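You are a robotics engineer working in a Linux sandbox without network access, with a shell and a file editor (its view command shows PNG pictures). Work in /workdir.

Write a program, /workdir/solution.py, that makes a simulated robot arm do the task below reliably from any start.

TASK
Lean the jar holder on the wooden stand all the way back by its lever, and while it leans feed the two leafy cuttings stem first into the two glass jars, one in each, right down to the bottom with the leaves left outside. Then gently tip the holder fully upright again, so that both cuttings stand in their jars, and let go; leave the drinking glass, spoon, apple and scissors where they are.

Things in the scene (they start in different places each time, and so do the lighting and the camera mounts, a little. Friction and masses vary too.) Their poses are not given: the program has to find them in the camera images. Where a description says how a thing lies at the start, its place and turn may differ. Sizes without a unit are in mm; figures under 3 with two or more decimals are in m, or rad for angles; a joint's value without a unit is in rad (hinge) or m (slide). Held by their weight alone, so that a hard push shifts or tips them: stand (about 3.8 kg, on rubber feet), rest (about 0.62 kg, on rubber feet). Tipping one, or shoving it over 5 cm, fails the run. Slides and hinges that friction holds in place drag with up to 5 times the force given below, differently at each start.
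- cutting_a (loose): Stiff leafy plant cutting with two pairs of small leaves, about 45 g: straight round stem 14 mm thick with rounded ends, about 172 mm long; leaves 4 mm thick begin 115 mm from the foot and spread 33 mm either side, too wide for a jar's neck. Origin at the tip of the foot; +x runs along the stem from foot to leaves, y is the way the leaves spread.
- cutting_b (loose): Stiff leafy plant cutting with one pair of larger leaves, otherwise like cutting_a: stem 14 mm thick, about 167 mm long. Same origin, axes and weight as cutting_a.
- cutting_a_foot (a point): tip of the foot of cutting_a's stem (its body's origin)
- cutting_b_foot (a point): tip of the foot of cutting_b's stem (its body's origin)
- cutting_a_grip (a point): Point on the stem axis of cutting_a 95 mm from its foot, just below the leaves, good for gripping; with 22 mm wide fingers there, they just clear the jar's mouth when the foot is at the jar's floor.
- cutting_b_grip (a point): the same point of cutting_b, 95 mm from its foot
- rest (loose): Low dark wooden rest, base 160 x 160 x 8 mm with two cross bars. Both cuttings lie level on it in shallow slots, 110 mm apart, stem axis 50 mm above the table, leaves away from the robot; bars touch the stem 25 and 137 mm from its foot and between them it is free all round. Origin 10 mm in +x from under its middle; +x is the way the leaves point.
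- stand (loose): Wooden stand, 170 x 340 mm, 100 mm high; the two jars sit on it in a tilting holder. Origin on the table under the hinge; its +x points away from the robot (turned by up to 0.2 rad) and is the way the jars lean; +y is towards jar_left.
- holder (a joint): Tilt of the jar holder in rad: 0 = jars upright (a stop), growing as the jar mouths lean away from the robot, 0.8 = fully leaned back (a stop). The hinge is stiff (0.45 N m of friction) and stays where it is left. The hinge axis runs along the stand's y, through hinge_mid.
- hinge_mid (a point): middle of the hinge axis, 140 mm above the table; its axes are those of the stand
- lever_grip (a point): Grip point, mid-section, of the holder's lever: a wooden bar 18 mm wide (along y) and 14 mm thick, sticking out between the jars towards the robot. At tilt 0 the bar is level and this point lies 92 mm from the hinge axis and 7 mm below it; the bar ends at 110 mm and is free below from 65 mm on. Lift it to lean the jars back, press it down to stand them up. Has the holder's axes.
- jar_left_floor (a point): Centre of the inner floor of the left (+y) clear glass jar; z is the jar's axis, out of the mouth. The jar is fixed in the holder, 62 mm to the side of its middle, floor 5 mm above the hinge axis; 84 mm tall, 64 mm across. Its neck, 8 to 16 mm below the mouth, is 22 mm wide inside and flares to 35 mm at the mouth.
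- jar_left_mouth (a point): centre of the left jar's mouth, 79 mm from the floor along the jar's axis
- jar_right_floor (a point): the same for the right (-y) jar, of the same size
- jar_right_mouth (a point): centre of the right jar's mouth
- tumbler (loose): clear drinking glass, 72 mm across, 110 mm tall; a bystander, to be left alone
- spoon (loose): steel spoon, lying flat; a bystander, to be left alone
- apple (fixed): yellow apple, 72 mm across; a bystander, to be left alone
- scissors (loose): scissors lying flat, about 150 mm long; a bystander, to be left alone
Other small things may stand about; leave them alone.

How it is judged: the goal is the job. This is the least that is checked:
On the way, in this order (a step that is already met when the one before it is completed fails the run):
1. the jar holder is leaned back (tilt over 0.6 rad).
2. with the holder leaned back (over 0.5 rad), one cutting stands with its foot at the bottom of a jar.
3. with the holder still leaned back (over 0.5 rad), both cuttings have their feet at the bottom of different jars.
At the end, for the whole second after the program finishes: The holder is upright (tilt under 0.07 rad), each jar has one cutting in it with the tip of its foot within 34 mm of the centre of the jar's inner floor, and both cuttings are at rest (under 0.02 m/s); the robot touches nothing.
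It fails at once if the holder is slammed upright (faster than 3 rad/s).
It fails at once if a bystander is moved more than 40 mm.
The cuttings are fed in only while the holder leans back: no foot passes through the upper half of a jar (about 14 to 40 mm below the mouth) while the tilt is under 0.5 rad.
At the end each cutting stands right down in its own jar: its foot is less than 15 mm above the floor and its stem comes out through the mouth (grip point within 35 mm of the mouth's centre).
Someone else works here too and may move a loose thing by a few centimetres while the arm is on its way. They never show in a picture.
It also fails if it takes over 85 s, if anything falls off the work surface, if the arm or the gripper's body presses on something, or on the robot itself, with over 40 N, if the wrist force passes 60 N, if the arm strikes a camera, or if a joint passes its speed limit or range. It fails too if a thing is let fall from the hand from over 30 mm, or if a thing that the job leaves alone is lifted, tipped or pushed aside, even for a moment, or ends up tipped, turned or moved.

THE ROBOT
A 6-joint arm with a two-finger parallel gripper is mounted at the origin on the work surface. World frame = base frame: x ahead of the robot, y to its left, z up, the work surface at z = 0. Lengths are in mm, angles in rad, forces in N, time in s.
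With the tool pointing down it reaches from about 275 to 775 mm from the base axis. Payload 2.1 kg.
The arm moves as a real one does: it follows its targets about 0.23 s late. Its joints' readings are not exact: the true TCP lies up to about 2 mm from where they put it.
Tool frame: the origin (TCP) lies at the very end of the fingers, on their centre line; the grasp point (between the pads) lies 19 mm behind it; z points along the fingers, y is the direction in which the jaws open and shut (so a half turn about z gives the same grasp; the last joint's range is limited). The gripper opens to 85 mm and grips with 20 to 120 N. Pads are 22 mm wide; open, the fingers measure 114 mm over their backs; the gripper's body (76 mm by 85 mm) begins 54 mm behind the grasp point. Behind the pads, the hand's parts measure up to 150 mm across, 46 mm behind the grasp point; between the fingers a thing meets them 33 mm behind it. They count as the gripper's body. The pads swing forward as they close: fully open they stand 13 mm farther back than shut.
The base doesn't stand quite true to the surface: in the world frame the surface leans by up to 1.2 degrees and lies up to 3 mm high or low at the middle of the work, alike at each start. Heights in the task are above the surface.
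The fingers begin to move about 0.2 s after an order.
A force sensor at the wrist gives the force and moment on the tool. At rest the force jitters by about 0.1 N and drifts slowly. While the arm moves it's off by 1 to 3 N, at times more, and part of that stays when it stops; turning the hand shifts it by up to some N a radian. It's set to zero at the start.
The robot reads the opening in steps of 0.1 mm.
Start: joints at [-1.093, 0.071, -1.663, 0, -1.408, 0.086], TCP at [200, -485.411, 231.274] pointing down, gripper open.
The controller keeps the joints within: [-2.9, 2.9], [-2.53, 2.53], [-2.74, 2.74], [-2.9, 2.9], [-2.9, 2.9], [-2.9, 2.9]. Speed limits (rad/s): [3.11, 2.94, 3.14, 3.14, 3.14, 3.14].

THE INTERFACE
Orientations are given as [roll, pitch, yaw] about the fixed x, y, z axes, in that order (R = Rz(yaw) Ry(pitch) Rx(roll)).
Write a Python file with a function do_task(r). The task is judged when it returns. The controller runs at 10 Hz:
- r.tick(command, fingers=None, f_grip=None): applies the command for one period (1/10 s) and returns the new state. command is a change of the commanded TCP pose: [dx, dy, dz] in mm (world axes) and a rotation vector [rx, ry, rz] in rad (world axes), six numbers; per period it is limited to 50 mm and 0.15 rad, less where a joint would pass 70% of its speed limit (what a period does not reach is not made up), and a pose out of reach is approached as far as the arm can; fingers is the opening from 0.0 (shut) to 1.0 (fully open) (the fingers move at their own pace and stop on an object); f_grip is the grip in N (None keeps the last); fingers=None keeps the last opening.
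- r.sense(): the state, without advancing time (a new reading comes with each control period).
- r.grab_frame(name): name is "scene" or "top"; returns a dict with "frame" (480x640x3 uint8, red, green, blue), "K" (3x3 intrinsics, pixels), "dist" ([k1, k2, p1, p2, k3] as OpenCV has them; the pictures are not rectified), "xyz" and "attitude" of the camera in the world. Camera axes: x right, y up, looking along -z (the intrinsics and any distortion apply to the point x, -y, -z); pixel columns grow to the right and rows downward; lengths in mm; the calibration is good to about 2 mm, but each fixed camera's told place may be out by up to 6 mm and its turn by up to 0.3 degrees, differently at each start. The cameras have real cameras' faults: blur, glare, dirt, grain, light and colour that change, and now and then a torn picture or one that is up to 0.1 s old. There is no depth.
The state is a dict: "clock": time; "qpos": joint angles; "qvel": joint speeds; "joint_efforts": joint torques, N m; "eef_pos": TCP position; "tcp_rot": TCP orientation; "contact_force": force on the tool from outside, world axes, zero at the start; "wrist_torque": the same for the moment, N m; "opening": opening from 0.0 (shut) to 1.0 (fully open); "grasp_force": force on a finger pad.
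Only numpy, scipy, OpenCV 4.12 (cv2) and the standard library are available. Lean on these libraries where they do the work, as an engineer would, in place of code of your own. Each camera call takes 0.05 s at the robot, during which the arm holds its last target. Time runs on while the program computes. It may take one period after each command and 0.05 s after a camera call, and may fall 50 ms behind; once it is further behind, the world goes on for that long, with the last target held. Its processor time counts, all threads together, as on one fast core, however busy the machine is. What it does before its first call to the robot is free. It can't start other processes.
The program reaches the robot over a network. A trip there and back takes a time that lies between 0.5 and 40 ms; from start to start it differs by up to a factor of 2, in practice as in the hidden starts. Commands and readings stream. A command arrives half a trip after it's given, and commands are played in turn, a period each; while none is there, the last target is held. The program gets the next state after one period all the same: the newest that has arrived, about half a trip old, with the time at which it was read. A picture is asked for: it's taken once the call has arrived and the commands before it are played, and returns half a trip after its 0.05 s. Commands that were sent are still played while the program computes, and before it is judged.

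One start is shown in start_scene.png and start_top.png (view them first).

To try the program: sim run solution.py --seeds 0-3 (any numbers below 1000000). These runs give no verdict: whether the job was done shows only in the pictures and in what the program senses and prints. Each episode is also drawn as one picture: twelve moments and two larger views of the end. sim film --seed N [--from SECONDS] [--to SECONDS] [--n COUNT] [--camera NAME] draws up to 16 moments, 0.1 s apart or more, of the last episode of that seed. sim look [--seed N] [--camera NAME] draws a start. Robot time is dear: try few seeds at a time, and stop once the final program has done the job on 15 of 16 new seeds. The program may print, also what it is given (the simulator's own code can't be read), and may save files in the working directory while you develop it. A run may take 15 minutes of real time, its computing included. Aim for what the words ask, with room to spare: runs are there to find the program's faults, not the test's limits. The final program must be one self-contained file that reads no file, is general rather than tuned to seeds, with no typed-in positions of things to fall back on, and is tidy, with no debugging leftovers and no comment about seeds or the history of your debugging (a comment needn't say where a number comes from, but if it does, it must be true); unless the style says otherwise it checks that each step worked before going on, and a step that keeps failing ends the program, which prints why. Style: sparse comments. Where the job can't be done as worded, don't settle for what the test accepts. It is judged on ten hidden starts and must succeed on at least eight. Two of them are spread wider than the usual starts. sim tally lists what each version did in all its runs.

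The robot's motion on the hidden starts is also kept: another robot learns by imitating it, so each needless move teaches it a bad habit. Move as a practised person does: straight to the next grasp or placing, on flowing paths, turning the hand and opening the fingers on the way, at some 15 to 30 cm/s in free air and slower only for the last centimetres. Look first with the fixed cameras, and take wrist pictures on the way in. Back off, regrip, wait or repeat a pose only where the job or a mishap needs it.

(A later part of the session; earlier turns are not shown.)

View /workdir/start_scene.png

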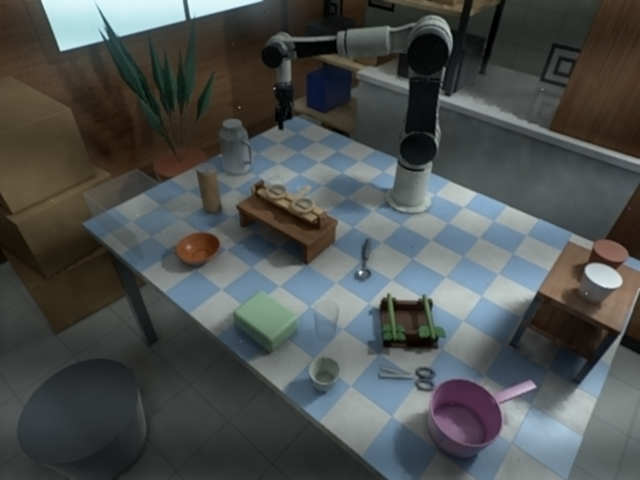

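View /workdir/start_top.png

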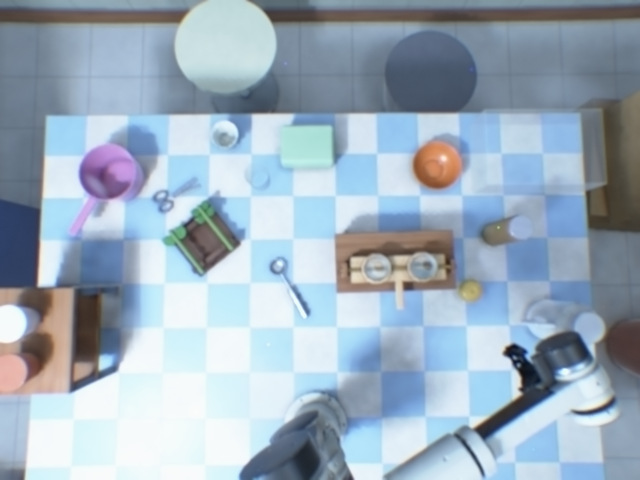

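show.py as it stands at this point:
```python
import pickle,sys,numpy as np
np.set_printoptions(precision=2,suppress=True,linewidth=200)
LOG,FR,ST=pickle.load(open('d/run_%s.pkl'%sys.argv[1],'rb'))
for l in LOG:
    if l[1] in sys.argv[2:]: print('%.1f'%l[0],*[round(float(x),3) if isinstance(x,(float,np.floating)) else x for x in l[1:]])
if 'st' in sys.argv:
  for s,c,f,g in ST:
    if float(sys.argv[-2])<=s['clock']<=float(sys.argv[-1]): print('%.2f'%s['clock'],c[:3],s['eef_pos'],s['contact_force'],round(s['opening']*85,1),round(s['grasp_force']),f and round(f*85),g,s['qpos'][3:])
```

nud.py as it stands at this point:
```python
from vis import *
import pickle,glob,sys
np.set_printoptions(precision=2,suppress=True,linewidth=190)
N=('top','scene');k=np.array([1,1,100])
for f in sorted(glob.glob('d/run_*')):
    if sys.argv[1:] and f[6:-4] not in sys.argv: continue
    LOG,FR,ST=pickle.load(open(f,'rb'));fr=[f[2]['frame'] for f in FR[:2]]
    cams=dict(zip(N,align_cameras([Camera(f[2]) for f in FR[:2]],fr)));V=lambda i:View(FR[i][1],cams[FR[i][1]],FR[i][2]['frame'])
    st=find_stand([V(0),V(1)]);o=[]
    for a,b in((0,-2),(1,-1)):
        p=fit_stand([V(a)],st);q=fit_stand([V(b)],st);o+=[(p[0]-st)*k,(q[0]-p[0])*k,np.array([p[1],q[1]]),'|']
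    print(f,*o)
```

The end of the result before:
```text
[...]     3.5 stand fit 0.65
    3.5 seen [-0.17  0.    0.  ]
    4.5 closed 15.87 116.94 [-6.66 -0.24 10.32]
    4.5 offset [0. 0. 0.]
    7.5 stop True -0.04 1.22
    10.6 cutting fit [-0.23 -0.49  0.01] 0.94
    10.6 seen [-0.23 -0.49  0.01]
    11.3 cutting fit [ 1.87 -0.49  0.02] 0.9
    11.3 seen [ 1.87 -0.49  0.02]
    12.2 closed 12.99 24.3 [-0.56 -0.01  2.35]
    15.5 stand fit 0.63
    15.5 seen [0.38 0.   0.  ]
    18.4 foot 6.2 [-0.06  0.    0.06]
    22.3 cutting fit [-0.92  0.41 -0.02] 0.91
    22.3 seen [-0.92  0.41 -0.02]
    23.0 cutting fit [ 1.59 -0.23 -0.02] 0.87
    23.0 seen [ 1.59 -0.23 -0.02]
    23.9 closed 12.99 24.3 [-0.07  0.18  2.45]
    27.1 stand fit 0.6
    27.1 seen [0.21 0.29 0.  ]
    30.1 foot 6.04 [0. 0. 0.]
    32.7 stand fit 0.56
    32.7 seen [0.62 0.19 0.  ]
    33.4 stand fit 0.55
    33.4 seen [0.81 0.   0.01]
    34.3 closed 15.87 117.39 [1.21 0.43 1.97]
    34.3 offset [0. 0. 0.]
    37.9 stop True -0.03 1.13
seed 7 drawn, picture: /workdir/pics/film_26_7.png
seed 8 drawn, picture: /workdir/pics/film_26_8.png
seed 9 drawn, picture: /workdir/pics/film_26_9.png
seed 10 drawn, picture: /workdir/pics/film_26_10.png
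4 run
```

```bash
cd /workdir; python3 show.py 445671 st 2.3 5.7; echo; python3 show.py 430791 st 2.8 3.7; echo; python3 show.py 415850 st 2.7 5.0; python3 show.py 415850 sw | awk '$1>36'; python3 nud.py 415850 427255; sim film --seed 9 --from 2.4 --to 3.2 --n 9 --camera top
```

View /workdir/pics/film_26_9.png

```text
2.34 [11.63 11.22 -9.55] [ 363.26 -279.95  230.41] [0.04 0.55 0.15] 60.0 0 60 None [ 0.13 -1.22 -0.53]
2.44 [  7.39   1.72 -20.78] [ 374.73 -267.21  226.38] [0.28 1.69 0.47] 60.0 0 60 None [ 0.14 -1.2  -0.58]
2.54 [  5.69   0.2  -19.09] [ 386.04 -256.72  219.02] [-0.07  1.17  1.33] 60.0 0 60 None [ 0.16 -1.17 -0.62]
2.64 [  4.84   0.17 -16.24] [ 395.25 -250.35  205.14] [0.66 1.04 0.92] 60.0 0 60 None [ 0.17 -1.14 -0.64]
2.74 [  3.37   0.12 -11.29] [ 402.25 -247.07  187.99] [-0.16  0.7   0.79] 60.0 0 60 None [ 0.18 -1.1  -0.65]
2.93 [ 2.36  0.08 -7.91] [ 411.06 -244.49  159.45] [ 0.64  1.65 -0.45] 60.0 0 60 None [ 0.18 -1.03 -0.66]
3.03 [ 1.65  0.06 -5.53] [ 413.67 -244.43  151.52] [-0.81  0.89  0.42] 60.0 0 60 None [ 0.19 -1.01 -0.66]
3.13 [ 1.16  0.04 -3.87] [ 415.97 -244.67  144.89] [-0.36  0.96  0.38] 60.0 0 60 None [ 0.19 -1.   -0.66]
3.23 [ 0.81  0.03 -2.71] [ 417.59 -244.56  138.37] [-0.15  1.17  0.15] 60.0 0 60 None [ 0.19 -0.98 -0.66]
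3.33 [ 0.57  0.02 -1.9 ] [ 418.87 -244.42  133.13] [-0.09  0.65  0.67] 60.0 0 60 None [ 0.19 -0.97 -0.66]
3.43 [ 0.18  0.01 -0.6 ] [ 419.93 -244.36  129.41] [-0.78  0.67 -0.44] 60.0 0 60 None [ 0.19 -0.96 -0.66]
3.72 [-4.67 -2.87 -0.03] [ 421.31 -244.3   124.8 ] [-0.64  0.77  0.09] 60.0 0 None None [ 0.19 -0.95 -0.66]
3.82 [-5.65 -3.47 -0.04] [ 421.  -244.3  124.3] [-0.03  1.14  0.1 ] 60.0 0 None None [ 0.19 -0.95 -0.67]
3.92 [-3.95 -2.43 -0.03] [ 418.53 -245.82  123.57] [-0.3   0.74  0.16] 60.0 0 None None [ 0.19 -0.95 -0.68]
4.02 [-2.77 -1.7  -0.02] [ 414.25 -248.55  123.59] [-0.31  1.58 -0.22] 60.0 0 None None [ 0.2  -0.95 -0.69]
4.12 [-1.94 -1.19 -0.01] [ 410.18 -251.38  123.92] [-0.71  1.23 -0.14] 60.0 0 None None [ 0.2  -0.96 -0.7 ]
4.22 [-1.12 -0.69 -0.01] [ 406.88 -253.51  124.05] [-0.34  1.08  0.45] 60.0 0 None None [ 0.2  -0.96 -0.71]
4.32 [0. 0. 0.] [ 404.41 -254.95  124.  ] [-0.5   1.03  0.19] 60.0 0 None None [ 0.2  -0.96 -0.72]
4.42 [0. 0. 0.] [ 402.81 -255.86  123.95] [-0.49  1.67  0.21] 60.0 0 0.0 20.0 [ 0.21 -0.96 -0.73]
4.52 [0. 0. 0.] [ 402.05 -256.25  123.91] [-0.6   1.18  0.06] 60.0 0 None None [ 0.21 -0.96 -0.73]
4.62 [0. 0. 0.] [ 401.72 -256.36  123.86] [-0.25  1.07 -0.05] 53.0 0 None None [ 0.21 -0.96 -0.73]
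4.72 [0. 0. 0.] [ 401.58 -256.41  123.85] [-0.34  0.9   0.09] 38.1 0 None None [ 0.21 -0.96 -0.73]
4.82 [0. 0. 0.] [ 401.48 -256.48  123.85] [-0.53  1.18  0.46] 23.2 1 None None [ 0.21 -0.96 -0.73]
4.92 [0. 0. 0.] [ 401.54 -257.27  124.12] [ 1.85 -3.48 -0.52] 17.6 24 None None [ 0.21 -0.96 -0.73]
5.02 [ 0.01 -0.21  0.  ] [ 401.53 -257.28  124.12] [ 1.8  -3.73 -0.49] 17.6 24 None None [ 0.21 -0.96 -0.73]
5.12 [ 0.01 -0.22  0.  ] [ 401.51 -257.27  124.1 ] [ 1.63 -3.82 -0.57] 17.6 24 None None [ 0.21 -0.96 -0.73]
5.22 [ 0.01 -0.23  0.  ] [ 401.53 -257.28  124.12] [ 2.34 -3.45 -0.52] 17.6 24 None None [ 0.21 -0.96 -0.73]
5.32 [ 0.01 -0.21  0.  ] [ 401.53 -257.29  124.13] [ 2.71 -2.85 -0.63] 17.6 24 None None [ 0.21 -0.96 -0.73]
5.42 [ 0.01 -0.18  0.  ] [ 401.51 -257.28  124.1 ] [ 3.25 -2.19 -0.81] 17.6 24 None None [ 0.21 -0.96 -0.73]
5.52 [ 0.01 -0.15  0.  ] [ 401.51 -257.3   124.11] [ 2.52 -0.92  0.62] 17.6 24 None None [ 0.21 -0.96 -0.73]
5.62 [0. 0. 0.] [ 401.44 -257.31  124.19] [0.53 1.47 3.02] 16.1 117 None 120.0 [ 0.21 -0.96 -0.73]

2.83 [  5.08   1.38 -17.02] [ 381.76 -173.27  206.32] [2.88 0.14 0.64] 60.0 0 60 None [ 0.2  -1.19 -0.75]
2.92 [  3.75   1.02 -12.57] [ 388.53 -167.83  189.76] [ 2.36  0.67 -0.58] 60.0 0 60 None [ 0.21 -1.15 -0.76]
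3.11 [ 2.63  0.72 -8.8 ] [ 396.97 -162.74  161.95] [ 2.24 -1.07  0.2 ] 60.0 0 60 None [ 0.21 -1.09 -0.77]
3.21 [ 1.84  0.5  -6.16] [ 399.89 -161.84  153.36] [2.59 0.81 0.55] 60.0 0 60 None [ 0.22 -1.06 -0.77]
3.31 [ 1.29  0.35 -4.31] [ 402.49 -161.4   145.93] [2.21 0.36 0.36] 60.0 0 60 None [ 0.22 -1.04 -0.77]
3.41 [ 0.9   0.25 -3.02] [ 404.28 -160.76  138.8 ] [2.46 0.19 0.58] 60.0 0 60 None [ 0.22 -1.03 -0.77]
3.51 [ 0.63  0.17 -2.11] [ 405.71 -160.26  133.22] [2.06 0.34 0.02] 60.0 0 60 None [ 0.22 -1.01 -0.77]
3.61 [ 0.33  0.09 -1.11] [ 406.87 -159.91  129.21] [2.05 0.39 0.54] 60.0 0 60 None [ 0.22 -1.   -0.78]

2.74 [  4.27  -0.89 -16.39] [ 485.07 -189.5   206.25] [ 1.36  0.72 -0.18] 60.0 0 60 None [ 0.02 -1.09 -0.08]
2.84 [  2.97  -0.62 -11.41] [ 491.91 -187.27  188.91] [-0.79  0.09 -0.88] 60.0 0 60 None [ 0.02 -1.05 -0.09]
3.02 [ 2.08 -0.44 -7.99] [ 499.25 -186.78  163.04] [-1.    0.27 -0.57] 60.0 0 60 None [ 0.02 -0.99 -0.09]
3.12 [ 1.46 -0.31 -5.59] [ 501.82 -187.3   154.58] [-0.12 -0.39 -0.27] 60.0 0 60 None [ 0.02 -0.97 -0.09]
3.22 [ 1.02 -0.21 -3.91] [ 503.97 -187.89  147.5 ] [-0.43  0.08  0.22] 60.0 0 60 None [ 0.02 -0.95 -0.09]
3.32 [ 0.71 -0.15 -2.74] [ 505.37 -188.28  140.94] [-0.92  0.27 -0.01] 60.0 0 60 None [ 0.02 -0.94 -0.09]
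3.42 [ 0.5  -0.1  -1.92] [ 506.46 -188.57  135.84] [-1.24  0.55  0.21] 60.0 0 60 None [ 0.02 -0.93 -0.09]
3.52 [ 0.16 -0.03 -0.61] [ 507.37 -188.75  132.25] [-0.91  0.45  0.09] 60.0 0 60 None [ 0.02 -0.92 -0.09]
3.70 [0. 0. 0.] [ 508.28 -188.89  128.62] [-1.01  0.36 -0.23] 60.0 0 None None [ 0.02 -0.92 -0.09]
3.80 [0. 0. 0.] [ 508.5  -188.93  127.96] [-0.85  0.39 -0.17] 60.0 0 0.0 20.0 [ 0.02 -0.91 -0.09]
3.90 [0. 0. 0.] [ 508.6  -188.94  127.67] [-1.01  0.41  0.1 ] 60.0 0 None None [ 0.03 -0.91 -0.09]
4.00 [0. 0. 0.] [ 508.64 -188.95  127.52] [-0.8   0.36 -0.11] 50.6 0 None None [ 0.02 -0.91 -0.09]
4.10 [0. 0. 0.] [ 508.62 -188.95  127.39] [-1.04  0.35 -0.15] 35.7 0 None None [ 0.02 -0.91 -0.09]
4.20 [0. 0. 0.] [ 508.62 -188.95  127.32] [-0.9   0.33  0.07] 20.7 0 None None [ 0.02 -0.91 -0.09]
4.30 [0. 0. 0.] [ 508.6  -189.    127.34] [-5.23 -2.26  4.71] 17.6 25 None None [ 0.02 -0.91 -0.09]
4.40 [-0.03 -0.12  0.  ] [ 508.6  -189.01  127.34] [-4.84 -2.42  4.62] 17.6 25 None None [ 0.02 -0.91 -0.09]
4.50 [-0.03 -0.13  0.  ] [ 508.59 -189.01  127.34] [-5.04 -2.27  4.7 ] 17.6 25 None None [ 0.02 -0.91 -0.09]
4.60 [-0.03 -0.12  0.  ] [ 508.6  -189.01  127.33] [-4.91 -2.38  4.74] 17.6 25 None None [ 0.02 -0.91 -0.09]
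4.70 [-0.03 -0.12  0.  ] [ 508.6  -189.    127.34] [-4.82 -2.16  4.83] 17.6 25 None None [ 0.02 -0.91 -0.09]
4.80 [-0.02 -0.11  0.  ] [ 508.59 -189.04  127.32] [-5.09  0.    6.67] 17.6 25 None None [ 0.02 -0.91 -0.09]
4.90 [0. 0. 0.] [ 508.52 -189.02  127.33] [-7.09  1.31 10.39] 16.0 117 None 120.0 [ 0.03 -0.91 -0.09]
5.00 [-0.22  0.05  0.75] [ 508.52 -189.04  127.32] [-7.    1.72 10.7 ] 16.0 117 None None [ 0.03 -0.91 -0.09]
37.2 sw 0.8 0.8 -0.042 [-0.88  0.66  2.36] [0. 0. 0.] 16.081
37.3 sw 0.793 0.793 0.1 [-1.41 -0.45  3.69] [0. 0. 0.] 16.081
37.4 sw 0.779 0.779 0.457 [-4.41 -0.8   7.16] [0. 0. 0.] 16.081
37.5 sw 0.758 0.759 0.779 [-5.22 -0.42  9.19] [-0.01  0.    0.09] 16.081
37.6 sw 0.73 0.732 0.794 [-5.25 -0.72  9.17] [-0.01  0.    0.23] 16.081
37.7 sw 0.695 0.698 0.992 [-4.48 -0.68  9.83] [-0.01  0.    0.37] 16.081
37.8 sw 0.657 0.661 0.99 [-3.5  -1.92  9.  ] [ 0.01 -0.    0.51] 16.081
37.9 sw 0.619 0.625 0.881 [-2.53 -2.07  8.18] [ 0.03 -0.02  0.62] 16.081
38.0 sw 0.581 0.588 0.891 [-0.24 -2.63  6.89] [ 0.05 -0.04  0.7 ] 16.081
38.1 sw 0.543 0.55 0.956 [ 1.88 -2.06  5.67] [ 0.07 -0.07  0.74] 16.081
38.2 sw 0.505 0.513 1.003 [ 2.69 -1.9   5.16] [ 0.08 -0.09  0.75] 16.081
38.3 sw 0.467 0.475 0.999 [ 3.55 -2.07  4.13] [ 0.11 -0.1   0.74] 16.081
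38.4 sw 0.429 0.437 0.927 [ 3.3  -1.95  3.69] [ 0.15 -0.12  0.71] 16.081
38.5 sw 0.391 0.399 1.059 [ 4.18 -1.42  3.24] [ 0.19 -0.14  0.7 ] 16.081
38.6 sw 0.353 0.361 1.122 [ 4.15 -2.85  3.28] [ 0.25 -0.16  0.67] 16.081
38.7 sw 0.315 0.323 1.318 [ 5.08 -2.61  2.97] [ 0.3  -0.2   0.65] 16.081
38.8 sw 0.277 0.285 1.231 [ 4.47 -2.01  2.36] [ 0.38 -0.25  0.62] 16.081
38.9 sw 0.239 0.247 0.904 [ 2.86 -2.32  0.94] [ 0.45 -0.27  0.6 ] 16.081
39.0 sw 0.201 0.208 1.324 [ 3.97 -2.51  1.9 ] [ 0.48 -0.3   0.59] 16.081
39.1 sw 0.163 0.17 1.237 [ 2.7  -1.67  1.86] [ 0.53 -0.34  0.58] 16.081
39.2 sw 0.126 0.133 1.177 [ 2.47 -2.73  1.03] [ 0.56 -0.35  0.57] 16.081
39.3 sw 0.096 0.103 1.223 [ 2.21 -2.83  1.18] [ 0.58 -0.38  0.57] 16.081
39.4 sw 0.074 0.08 1.258 [ 3.48 -3.34  0.33] [ 0.59 -0.42  0.57] 16.081
39.5 sw 0.056 0.063 1.193 [ 4.34 -3.61 -0.9 ] [ 0.63 -0.47  0.57] 16.081
39.6 sw 0.042 0.049 1.263 [ 4.39 -3.46 -0.62] [ 0.68 -0.54  0.56] 16.081
39.7 sw 0.032 0.038 1.264 [ 4.38 -3.66 -0.74] [ 0.74 -0.6   0.56] 16.081
39.8 sw 0.023 0.029 1.207 [ 4.42 -3.58 -1.49] [ 0.8  -0.67  0.56] 16.081
39.9 sw 0.017 0.023 1.198 [ 3.7  -3.23 -1.12] [ 0.86 -0.74  0.55] 16.081
40.0 sw 0.011 0.017 1.279 [ 3.5  -3.19 -0.78] [ 0.91 -0.79  0.55] 16.081
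40.1 sw 0.005 0.011 1.133 [ 1.89 -4.07 -1.42] [ 0.95 -0.84  0.55] 16.081
40.2 sw -0.001 0.005 1.274 [ 0.97 -4.42 -0.83] [ 0.95 -0.91  0.55] 16.081
40.3 sw -0.007 -0.001 1.33 [ 0.11 -5.51 -0.77] [ 0.93 -0.98  0.55] 16.081
40.4 sw -0.013 -0.007 1.2 [-1.32 -5.63 -1.34] [ 0.91 -1.08  0.55] 16.081
40.5 sw -0.019 -0.014 1.183 [-1.88 -5.06 -1.44] [ 0.89 -1.18  0.55] 16.081
40.6 sw -0.025 -0.02 1.24 [-2.43 -4.81 -1.25] [ 0.86 -1.26  0.55] 16.081
40.7 sw -0.031 -0.026 1.271 [-3.26 -4.19 -1.18] [ 0.82 -1.34  0.55] 16.081
40.8 sw -0.037 -0.032 1.25 [-3.65 -3.78 -1.86] [ 0.77 -1.4   0.55] 16.081
40.9 sw -0.043 -0.038 1.259 [-4.28 -3.26 -1.93] [ 0.7  -1.44  0.55] 16.081
41.0 sw -0.049 -0.044 1.369 [-4.18 -2.42 -1.98] [ 0.62 -1.47  0.55] 16.081
41.1 sw -0.055 -0.05 2.407 [-10.63  -1.     7.45] [ 0.55 -1.48  0.54] 16.081
d/run_415850.pkl [ 0.    0.17 -0.35] [ 0.11 -0.34  0.2 ] [0.72 0.69] | [0.17 0.17 0.09] [-0.17 -0.46 -0.19] [0.46 0.45] |
d/run_427255.pkl [ 0.17 -0.43  0.27] [ 0.3   0.43 -0.01] [0.67 0.7 ] | [ 0.49  0.68 -0.09] [ 0.52 -0.15  0.09] [0.66 0.64] |
picture: /workdir/pics/part_2_9.png
```

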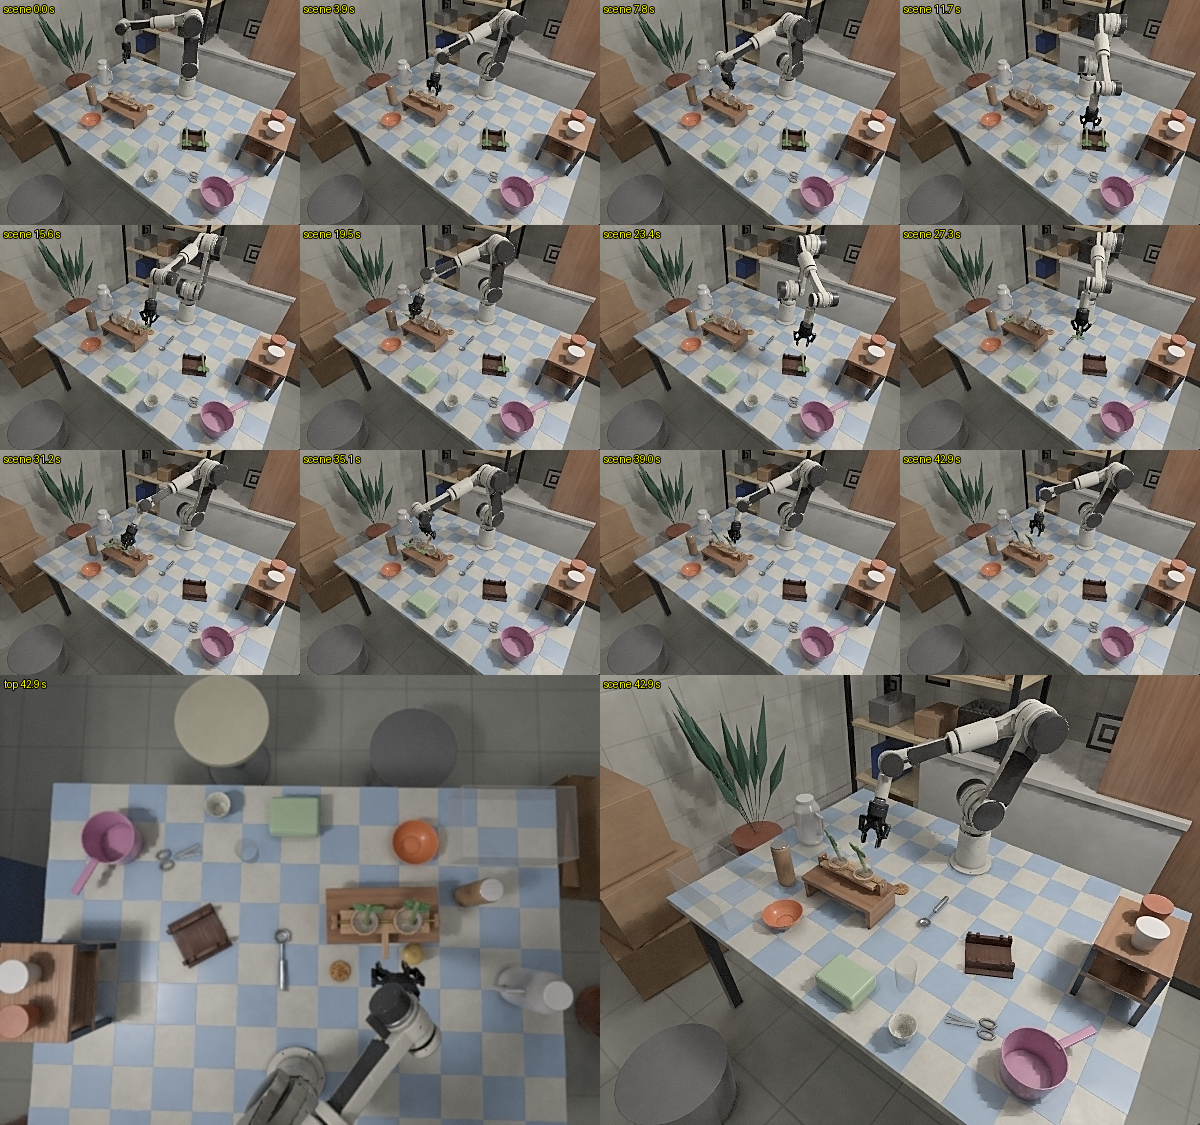

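View /workdir/pics/part_2_9.png

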